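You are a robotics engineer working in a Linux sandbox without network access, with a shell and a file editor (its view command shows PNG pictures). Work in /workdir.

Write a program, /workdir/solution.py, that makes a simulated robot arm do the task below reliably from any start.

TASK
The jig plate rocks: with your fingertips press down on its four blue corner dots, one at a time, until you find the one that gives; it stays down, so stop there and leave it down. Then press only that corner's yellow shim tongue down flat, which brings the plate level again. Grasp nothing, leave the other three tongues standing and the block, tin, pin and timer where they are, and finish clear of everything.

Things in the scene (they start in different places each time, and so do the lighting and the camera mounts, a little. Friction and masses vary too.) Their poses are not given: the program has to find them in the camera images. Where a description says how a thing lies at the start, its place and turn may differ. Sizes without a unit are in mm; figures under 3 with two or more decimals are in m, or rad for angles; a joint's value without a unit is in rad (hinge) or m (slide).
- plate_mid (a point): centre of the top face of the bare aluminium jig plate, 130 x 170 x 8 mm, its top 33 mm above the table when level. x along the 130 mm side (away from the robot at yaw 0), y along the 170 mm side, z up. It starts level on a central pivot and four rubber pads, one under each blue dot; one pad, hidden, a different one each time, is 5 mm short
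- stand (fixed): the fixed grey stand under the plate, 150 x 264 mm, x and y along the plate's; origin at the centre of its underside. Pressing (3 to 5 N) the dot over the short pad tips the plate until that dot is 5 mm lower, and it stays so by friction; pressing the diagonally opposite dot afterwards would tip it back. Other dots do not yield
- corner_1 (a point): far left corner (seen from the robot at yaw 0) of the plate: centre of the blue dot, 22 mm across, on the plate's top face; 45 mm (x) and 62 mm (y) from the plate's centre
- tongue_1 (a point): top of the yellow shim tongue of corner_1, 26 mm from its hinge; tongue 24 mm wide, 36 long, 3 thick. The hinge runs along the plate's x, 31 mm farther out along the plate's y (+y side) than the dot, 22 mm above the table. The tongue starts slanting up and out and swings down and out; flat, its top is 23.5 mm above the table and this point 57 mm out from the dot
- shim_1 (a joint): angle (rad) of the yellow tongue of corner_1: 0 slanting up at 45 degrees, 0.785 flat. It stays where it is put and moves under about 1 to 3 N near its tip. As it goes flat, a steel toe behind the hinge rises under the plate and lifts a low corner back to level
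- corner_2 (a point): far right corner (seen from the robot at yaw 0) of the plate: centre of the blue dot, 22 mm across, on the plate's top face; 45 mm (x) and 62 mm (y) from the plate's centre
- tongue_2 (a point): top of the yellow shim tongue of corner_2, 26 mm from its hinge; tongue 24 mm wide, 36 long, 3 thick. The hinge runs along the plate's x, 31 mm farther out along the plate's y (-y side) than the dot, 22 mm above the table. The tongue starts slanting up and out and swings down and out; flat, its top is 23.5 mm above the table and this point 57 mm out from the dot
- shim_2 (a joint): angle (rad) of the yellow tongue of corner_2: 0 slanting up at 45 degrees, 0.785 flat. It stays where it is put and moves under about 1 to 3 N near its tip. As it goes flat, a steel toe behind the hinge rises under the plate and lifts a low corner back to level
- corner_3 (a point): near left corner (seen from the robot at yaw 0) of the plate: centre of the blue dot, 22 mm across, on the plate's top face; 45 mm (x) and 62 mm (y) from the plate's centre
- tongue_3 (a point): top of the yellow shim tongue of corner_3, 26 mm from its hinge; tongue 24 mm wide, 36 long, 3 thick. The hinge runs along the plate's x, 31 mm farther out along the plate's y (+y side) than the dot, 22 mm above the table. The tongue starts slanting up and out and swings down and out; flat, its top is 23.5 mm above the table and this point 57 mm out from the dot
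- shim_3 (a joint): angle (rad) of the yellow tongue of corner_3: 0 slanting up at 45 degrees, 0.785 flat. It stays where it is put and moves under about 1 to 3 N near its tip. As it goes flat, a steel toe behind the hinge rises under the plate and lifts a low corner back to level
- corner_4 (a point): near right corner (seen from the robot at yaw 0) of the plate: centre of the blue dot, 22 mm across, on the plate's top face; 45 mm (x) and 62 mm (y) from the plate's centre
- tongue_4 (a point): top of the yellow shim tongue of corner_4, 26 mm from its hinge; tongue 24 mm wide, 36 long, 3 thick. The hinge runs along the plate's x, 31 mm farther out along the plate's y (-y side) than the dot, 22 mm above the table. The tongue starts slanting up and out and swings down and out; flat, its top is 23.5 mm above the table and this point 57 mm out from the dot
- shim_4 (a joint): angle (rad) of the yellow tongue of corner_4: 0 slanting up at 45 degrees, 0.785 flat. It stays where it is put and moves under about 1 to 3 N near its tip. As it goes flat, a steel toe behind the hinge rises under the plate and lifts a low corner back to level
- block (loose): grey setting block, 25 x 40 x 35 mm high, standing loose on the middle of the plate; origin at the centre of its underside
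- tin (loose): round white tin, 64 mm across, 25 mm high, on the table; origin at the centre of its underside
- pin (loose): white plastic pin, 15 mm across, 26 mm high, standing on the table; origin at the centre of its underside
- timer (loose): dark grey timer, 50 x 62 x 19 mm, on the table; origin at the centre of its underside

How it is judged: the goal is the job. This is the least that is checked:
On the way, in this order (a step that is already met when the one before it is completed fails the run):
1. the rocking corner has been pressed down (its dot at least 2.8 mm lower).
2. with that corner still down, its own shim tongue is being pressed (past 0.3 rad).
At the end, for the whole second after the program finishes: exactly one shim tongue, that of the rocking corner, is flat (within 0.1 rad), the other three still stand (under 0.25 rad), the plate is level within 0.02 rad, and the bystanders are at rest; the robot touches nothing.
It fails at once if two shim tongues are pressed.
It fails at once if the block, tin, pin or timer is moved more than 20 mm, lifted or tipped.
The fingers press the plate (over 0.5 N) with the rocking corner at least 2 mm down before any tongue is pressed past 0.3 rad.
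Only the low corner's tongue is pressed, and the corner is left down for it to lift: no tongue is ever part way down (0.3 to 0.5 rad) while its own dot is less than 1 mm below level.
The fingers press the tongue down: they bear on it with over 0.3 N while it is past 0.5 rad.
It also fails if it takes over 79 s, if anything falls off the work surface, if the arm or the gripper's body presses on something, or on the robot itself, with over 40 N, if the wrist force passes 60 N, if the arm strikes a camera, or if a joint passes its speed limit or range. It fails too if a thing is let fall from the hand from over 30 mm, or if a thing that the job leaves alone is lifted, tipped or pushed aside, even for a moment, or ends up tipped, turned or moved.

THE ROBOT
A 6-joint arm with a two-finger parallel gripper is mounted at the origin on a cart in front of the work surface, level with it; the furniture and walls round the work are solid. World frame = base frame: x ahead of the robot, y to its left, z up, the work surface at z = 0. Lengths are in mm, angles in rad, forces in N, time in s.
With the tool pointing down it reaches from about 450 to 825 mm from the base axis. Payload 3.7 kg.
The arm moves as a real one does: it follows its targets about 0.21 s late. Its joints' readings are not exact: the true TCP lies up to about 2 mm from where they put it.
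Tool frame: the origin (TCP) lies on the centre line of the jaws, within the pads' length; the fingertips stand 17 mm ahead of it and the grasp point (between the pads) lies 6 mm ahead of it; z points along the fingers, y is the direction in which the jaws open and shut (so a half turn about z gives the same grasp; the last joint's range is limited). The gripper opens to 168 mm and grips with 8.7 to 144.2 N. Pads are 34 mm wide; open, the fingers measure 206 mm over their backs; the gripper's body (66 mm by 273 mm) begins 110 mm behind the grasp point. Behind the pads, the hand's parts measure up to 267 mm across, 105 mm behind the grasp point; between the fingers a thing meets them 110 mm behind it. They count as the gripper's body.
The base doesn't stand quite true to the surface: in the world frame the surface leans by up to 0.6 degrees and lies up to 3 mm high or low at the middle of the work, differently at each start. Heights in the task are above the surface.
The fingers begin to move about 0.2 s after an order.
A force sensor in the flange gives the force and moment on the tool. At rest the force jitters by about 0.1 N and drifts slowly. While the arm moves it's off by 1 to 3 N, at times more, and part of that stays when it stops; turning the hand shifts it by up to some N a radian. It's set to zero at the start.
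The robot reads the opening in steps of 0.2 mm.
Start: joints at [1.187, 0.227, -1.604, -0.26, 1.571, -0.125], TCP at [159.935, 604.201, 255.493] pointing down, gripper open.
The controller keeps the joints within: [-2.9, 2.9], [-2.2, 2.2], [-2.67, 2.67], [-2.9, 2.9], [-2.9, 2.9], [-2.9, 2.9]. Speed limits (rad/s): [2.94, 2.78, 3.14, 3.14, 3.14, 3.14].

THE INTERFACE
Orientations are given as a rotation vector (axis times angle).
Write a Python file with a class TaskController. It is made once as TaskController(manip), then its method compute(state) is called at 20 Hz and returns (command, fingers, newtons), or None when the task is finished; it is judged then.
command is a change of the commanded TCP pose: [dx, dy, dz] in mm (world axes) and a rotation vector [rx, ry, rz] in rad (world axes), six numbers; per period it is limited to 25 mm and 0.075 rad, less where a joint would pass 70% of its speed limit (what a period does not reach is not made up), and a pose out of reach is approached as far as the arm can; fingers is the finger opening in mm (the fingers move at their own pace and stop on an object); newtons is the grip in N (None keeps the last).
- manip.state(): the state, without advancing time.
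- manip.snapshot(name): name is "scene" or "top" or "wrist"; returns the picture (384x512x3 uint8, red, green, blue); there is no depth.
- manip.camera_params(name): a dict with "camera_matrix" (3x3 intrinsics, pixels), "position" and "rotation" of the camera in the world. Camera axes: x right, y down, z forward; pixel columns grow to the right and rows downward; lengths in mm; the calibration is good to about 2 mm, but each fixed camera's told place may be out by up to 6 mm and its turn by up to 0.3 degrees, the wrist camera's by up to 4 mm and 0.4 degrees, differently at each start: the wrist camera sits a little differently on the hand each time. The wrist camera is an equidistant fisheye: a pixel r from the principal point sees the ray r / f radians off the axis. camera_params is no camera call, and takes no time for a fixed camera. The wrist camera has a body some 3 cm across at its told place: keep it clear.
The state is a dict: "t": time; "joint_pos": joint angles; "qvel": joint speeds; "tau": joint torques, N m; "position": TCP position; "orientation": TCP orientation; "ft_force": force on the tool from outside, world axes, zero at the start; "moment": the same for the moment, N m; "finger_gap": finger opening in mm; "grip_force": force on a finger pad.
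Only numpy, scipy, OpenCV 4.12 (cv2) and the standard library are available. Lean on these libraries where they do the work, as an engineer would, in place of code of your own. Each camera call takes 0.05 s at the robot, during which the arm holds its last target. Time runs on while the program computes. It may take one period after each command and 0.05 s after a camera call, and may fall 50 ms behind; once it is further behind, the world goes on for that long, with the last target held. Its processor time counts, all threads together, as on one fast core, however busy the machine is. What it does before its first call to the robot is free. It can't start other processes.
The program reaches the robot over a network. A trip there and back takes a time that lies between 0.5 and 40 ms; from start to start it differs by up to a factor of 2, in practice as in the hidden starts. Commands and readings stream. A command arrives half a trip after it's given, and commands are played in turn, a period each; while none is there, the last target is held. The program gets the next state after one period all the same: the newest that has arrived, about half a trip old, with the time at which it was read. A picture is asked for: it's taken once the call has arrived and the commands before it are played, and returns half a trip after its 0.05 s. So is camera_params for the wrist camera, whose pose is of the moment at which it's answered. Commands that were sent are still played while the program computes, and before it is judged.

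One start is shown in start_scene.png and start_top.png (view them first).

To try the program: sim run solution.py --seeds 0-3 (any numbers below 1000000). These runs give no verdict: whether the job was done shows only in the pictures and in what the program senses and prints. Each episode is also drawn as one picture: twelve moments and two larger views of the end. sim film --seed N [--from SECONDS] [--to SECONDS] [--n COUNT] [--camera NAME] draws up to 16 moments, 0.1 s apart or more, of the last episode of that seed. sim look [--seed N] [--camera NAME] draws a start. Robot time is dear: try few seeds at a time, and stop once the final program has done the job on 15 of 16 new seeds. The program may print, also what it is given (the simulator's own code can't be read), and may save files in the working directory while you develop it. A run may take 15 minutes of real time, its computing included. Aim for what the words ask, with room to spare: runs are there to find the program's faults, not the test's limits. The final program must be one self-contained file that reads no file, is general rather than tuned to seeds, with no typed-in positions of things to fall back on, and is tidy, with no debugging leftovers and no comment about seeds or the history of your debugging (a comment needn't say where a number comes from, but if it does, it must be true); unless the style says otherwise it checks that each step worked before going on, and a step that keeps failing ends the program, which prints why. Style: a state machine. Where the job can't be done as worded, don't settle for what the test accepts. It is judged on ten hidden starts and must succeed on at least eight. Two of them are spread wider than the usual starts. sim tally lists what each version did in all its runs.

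View /workdir/start_scene.png

View /workdir/start_top.png

```bash
cd /workdir; ls -la; sim --help; sim run --help; sim look --help; sim film --help; python3 -c "import cv2,scipy;print(cv2.__version__,scipy.__version__)"; nproc
```

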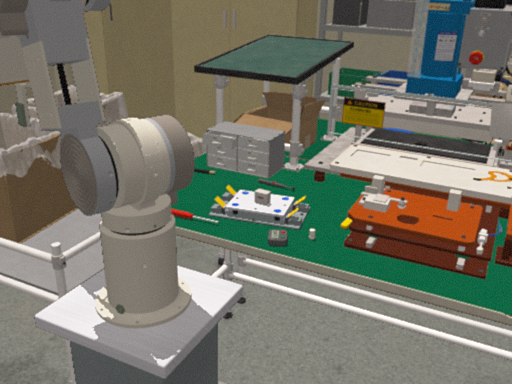

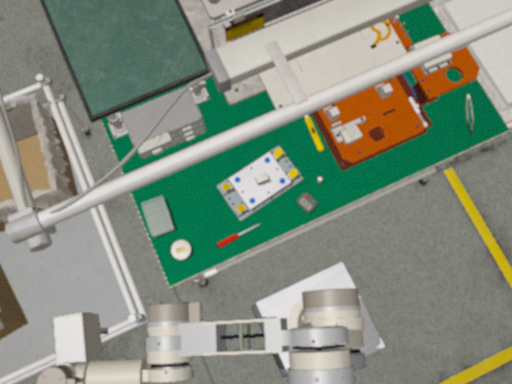

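```text
total 684
drwxr-xr-x  3 agent agent   4096 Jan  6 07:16 .
drwxr-xr-x 23 root  root    4096 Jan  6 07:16 ..
drwxr-xr-x  2 agent agent   4096 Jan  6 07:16 pics
-rw-r--r--  1 agent agent 352128 Jan  1  1970 start_scene.png
-rw-r--r--  1 agent agent 335561 Jan  1  1970 start_top.png
usage: sim [-h] {run,look,film,tally} ...

positional arguments:
  {run,look,film,tally}

options:
  -h, --help            show this help message and exit
usage: sim run [-h] [--seeds SEEDS] [--film] program

positional arguments:
  program

options:
  -h, --help     show this help message and exit
  --seeds SEEDS
  --film
usage: sim look [-h] [--seed SEED] [--camera CAMERA]

options:
  -h, --help       show this help message and exit
  --seed SEED
  --camera CAMERA
usage: sim film [-h] [--seed SEED] [--from START] [--to STOP] [--n N]
                [--camera CAMERA]

options:
  -h, --help       show this help message and exit
  --seed SEED
  --from START
  --to STOP
  --n N
  --camera CAMERA
4.12.0 1.16.1
4
```

```bash
cd /workdir; for s in 0 1 2 3 4 5 6 7; do sim look --seed $s --camera top; done; sim look --seed 0 --camera wrist; sim look --seed 0 --camera scene; ls pics; sim tally
```

```text
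picture: /workdir/pics/look_1.png
picture: /workdir/pics/look_2.png
picture: /workdir/pics/look_3.png
picture: /workdir/pics/look_4.png
picture: /workdir/pics/look_5.png
picture: /workdir/pics/look_6.png
picture: /workdir/pics/look_7.png
picture: /workdir/pics/look_8.png
picture: /workdir/pics/look_9.png
picture: /workdir/pics/look_10.png
look_1.png
look_10.png
look_2.png
look_3.png
look_4.png
look_5.png
look_6.png
look_7.png
look_8.png
look_9.png
no runs yet
```

```bash
cd /workdir; python3 -c "
import cv2,numpy as np
im=[cv2.imread(f'pics/look_{i}.png') for i in range(1,11)]
print([i.shape for i in im])
im=[cv2.resize(i,(512,384)) for i in im]
im+= [im[0]*0]*2
cv2.imwrite('m.png',np.vstack([np.hstack(im[i*3:i*3+3]) for i in range(4)]))"
```

View /workdir/m.png

```text
[(384, 512, 3), (384, 512, 3), (384, 512, 3), (384, 512, 3), (384, 512, 3), (384, 512, 3), (384, 512, 3), (384, 512, 3), (384, 512, 3), (384, 512, 3)]
```

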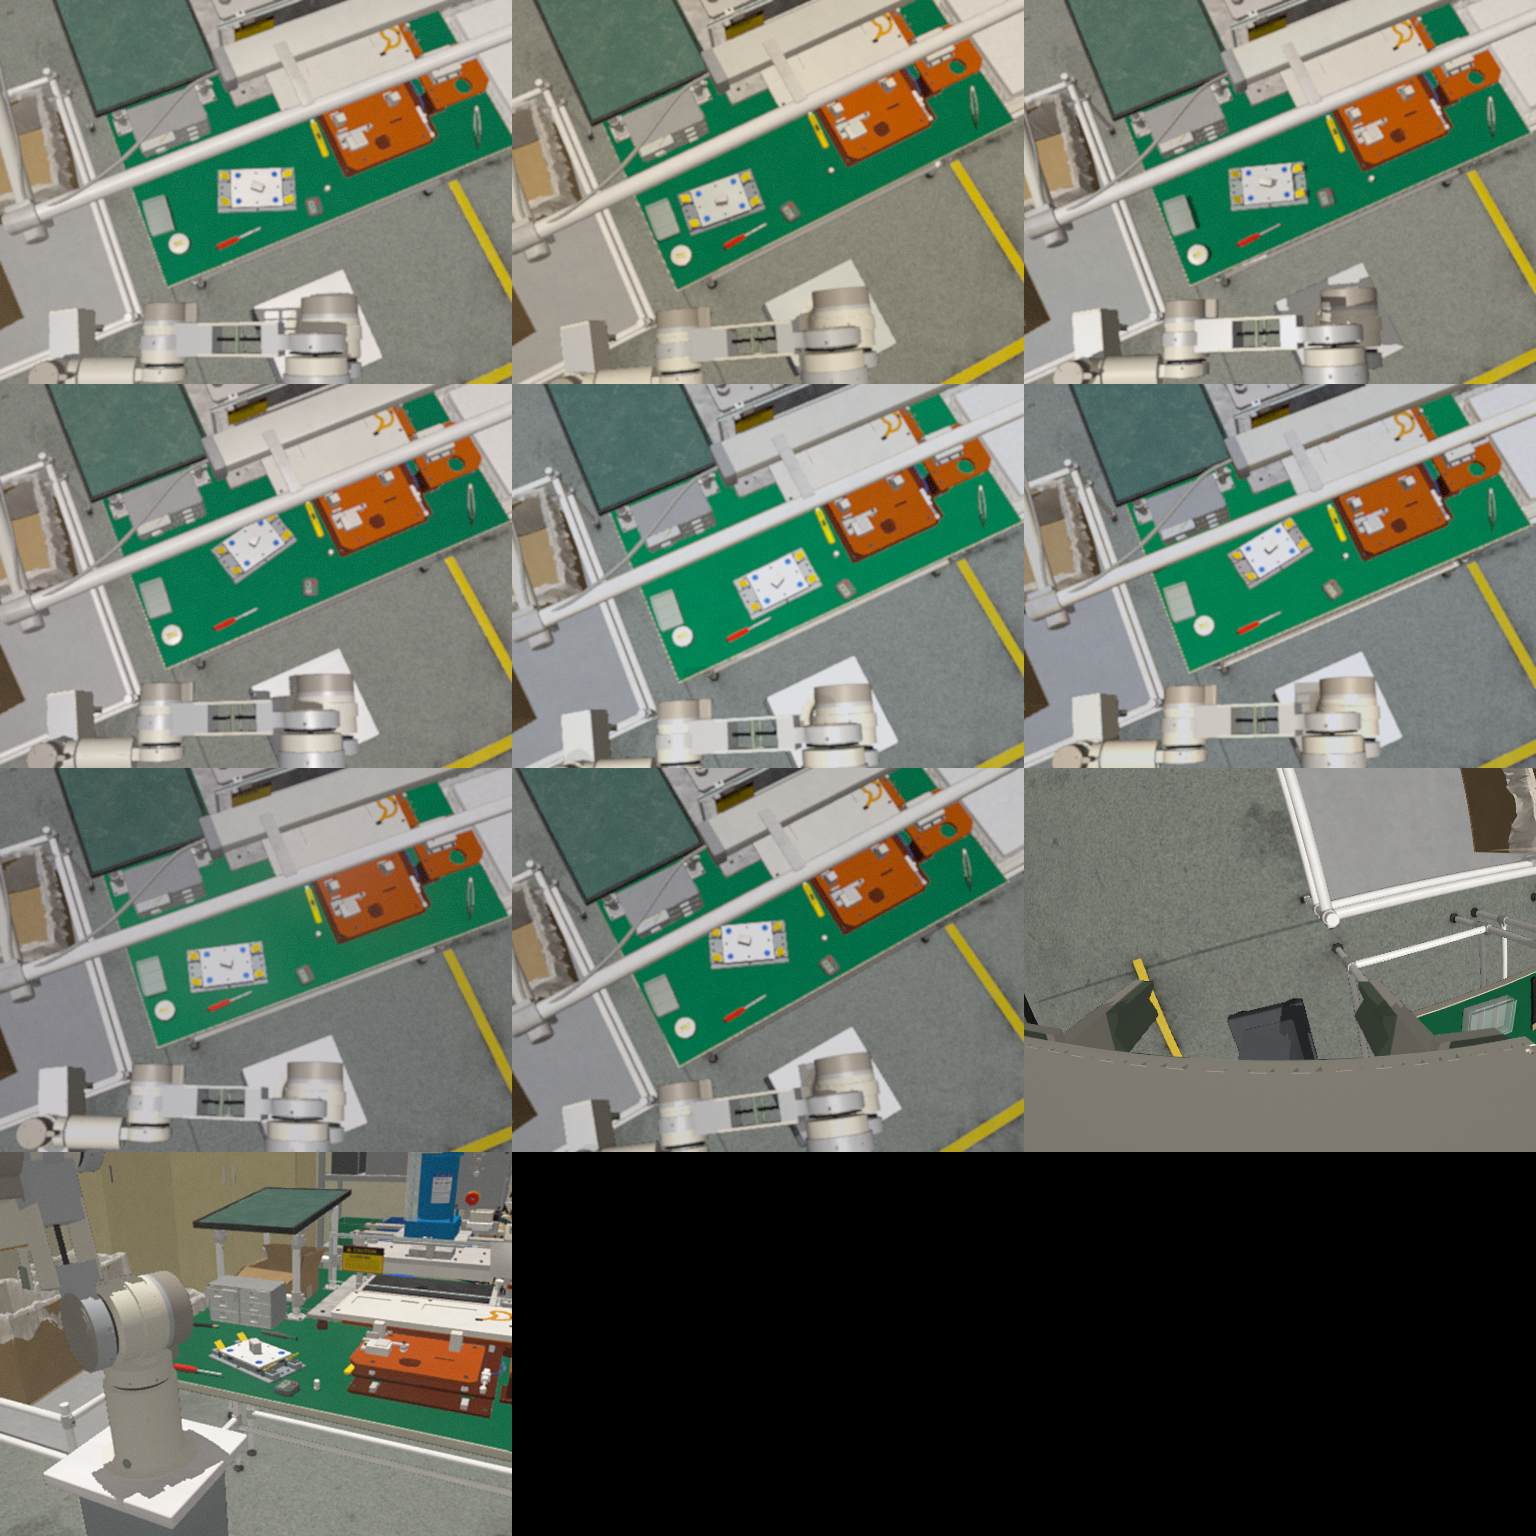

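```bash
cd /workdir; mkdir -p d; cat > probe0.py <<'E'
import numpy as np, cv2, pickle
np.set_printoptions(precision=4,suppress=True,linewidth=150)
class TaskController:
    def __init__(s,m):
        s.m=m; s.k=0
        print(m.state())
        D={}
        for n in ('scene','top','wrist'):
            D[n]=(m.camera_params(n),m.snapshot(n)); print(n,D[n][0])
        pickle.dump(D,open('d/p0.pkl','wb'))
    def compute(s,st):
        s.k+=1
        if s.k%5==0: print(st['t'],st['finger_gap'],st['grip_force'],st['ft_force'],st['position'])
        if s.k>50:
            cv2.imwrite('d/closed.png',s.m.snapshot('wrist')[...,::-1]); return None
        return np.zeros(6),0,20
E
sim run probe0.py --seeds 0; ls d pics
```

```text
seed 0: ran (4.07 s)
  peaks (forces smoothed over 0.04 s; joint_speed as a share of its limit): {'wrist_N': 0.04, 'joint_speed': 0.0}
  printed:
    {'t': 0.0, 'joint_pos': array([ 1.1869,  0.2272, -1.6049, -0.2595,  1.5708, -0.1252]), 'qvel': array([ 0.001 , -0.0004, -0.0017, -0.0002, -0.0012,  0.    ]), 'tau': array([ -0.0447, -45.0229,  33.5629,  -8.7667,  -0.016 ,   0.0036]), 'position': array([159.779 , 603.7823, 254.6065]), 'orientation': array([ 2.4888,  1.9157, -0.0025]), 'ft_force': array([0., 0., 0.]), 'moment': array([-0.    , -0.0007,  0.0004]), 'grip_force': 0.0, 'finger_gap': 167.992}
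    scene {'camera_matrix': array([[524.2659,   0.    , 261.4885],
           [  0.    , 524.2659, 196.5205],
           [  0.    ,   0.    ,   1.    ]]), 'position': array([-741.1938, -653.9289,  645.4688]), 'rotation': array([-1.7164,  1.1031, -0.6847])}
    top {'camera_matrix': array([[510.6208,   0.    , 256.0206],
           [  0.    , 510.6208, 183.9009],
           [  0.    ,   0.    ,   1.    ]]), 'position': array([  87.3763,  171.0153, 1704.1205]), 'rotation': array([-1.6471,  2.4697, -0.3371])}
    wrist {'camera_matrix': array([[297.3186,   0.    , 256.7791],
           [  0.    , 297.3186, 192.0527],
           [  0.    ,   0.    ,   1.    ]]), 'position': array([205.9237, 688.2387, 458.2029]), 'rotation': array([ 2.8433, -0.3691, -0.0516])}
    0.4 167.992 0.0 [0.065  0.1024 0.0865] [159.7668 603.7711 254.5834]
    0.65 138.368 0.0 [-0.0418  0.0411  0.0638] [159.7698 603.7706 254.5856]
    0.9 99.36 0.0 [0.0105 0.0488 0.1189] [159.7752 603.789  254.6063]
    1.15 60.352000000000004 0.0 [ 0.0507  0.0371 -0.1206] [159.7684 603.7626 254.565 ]
    1.4 21.343999999999998 0.0 [ 0.0989  0.0555 -0.1314] [159.7425 603.7658 254.5672]
    1.65 0.368 0.0 [0.0358 0.2377 0.0264] [159.7558 603.7728 254.577 ]
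    1.9 0.368 0.0 [ 0.147   0.2113 -0.033 ] [159.7821 603.7646 254.5729]
    2.15 0.368 0.0 [ 0.0624  0.0567 -0.2137] [159.7754 603.7603 254.565 ]
    2.4 0.368 0.0 [0.0575 0.2298 0.0096] [159.782  603.7622 254.5951]
    2.65 0.368 0.0 [ 0.2407  0.0744 -0.1547] [159.7636 603.7699 254.5802]
seed 0 drawn, picture: /workdir/pics/film_1_0.png
1 run
d:
closed.png
p0.pkl

pics:
film_1_0.png
look_1.png
look_10.png
look_2.png
look_3.png
look_4.png
look_5.png
look_6.png
look_7.png
look_8.png
look_9.png
```

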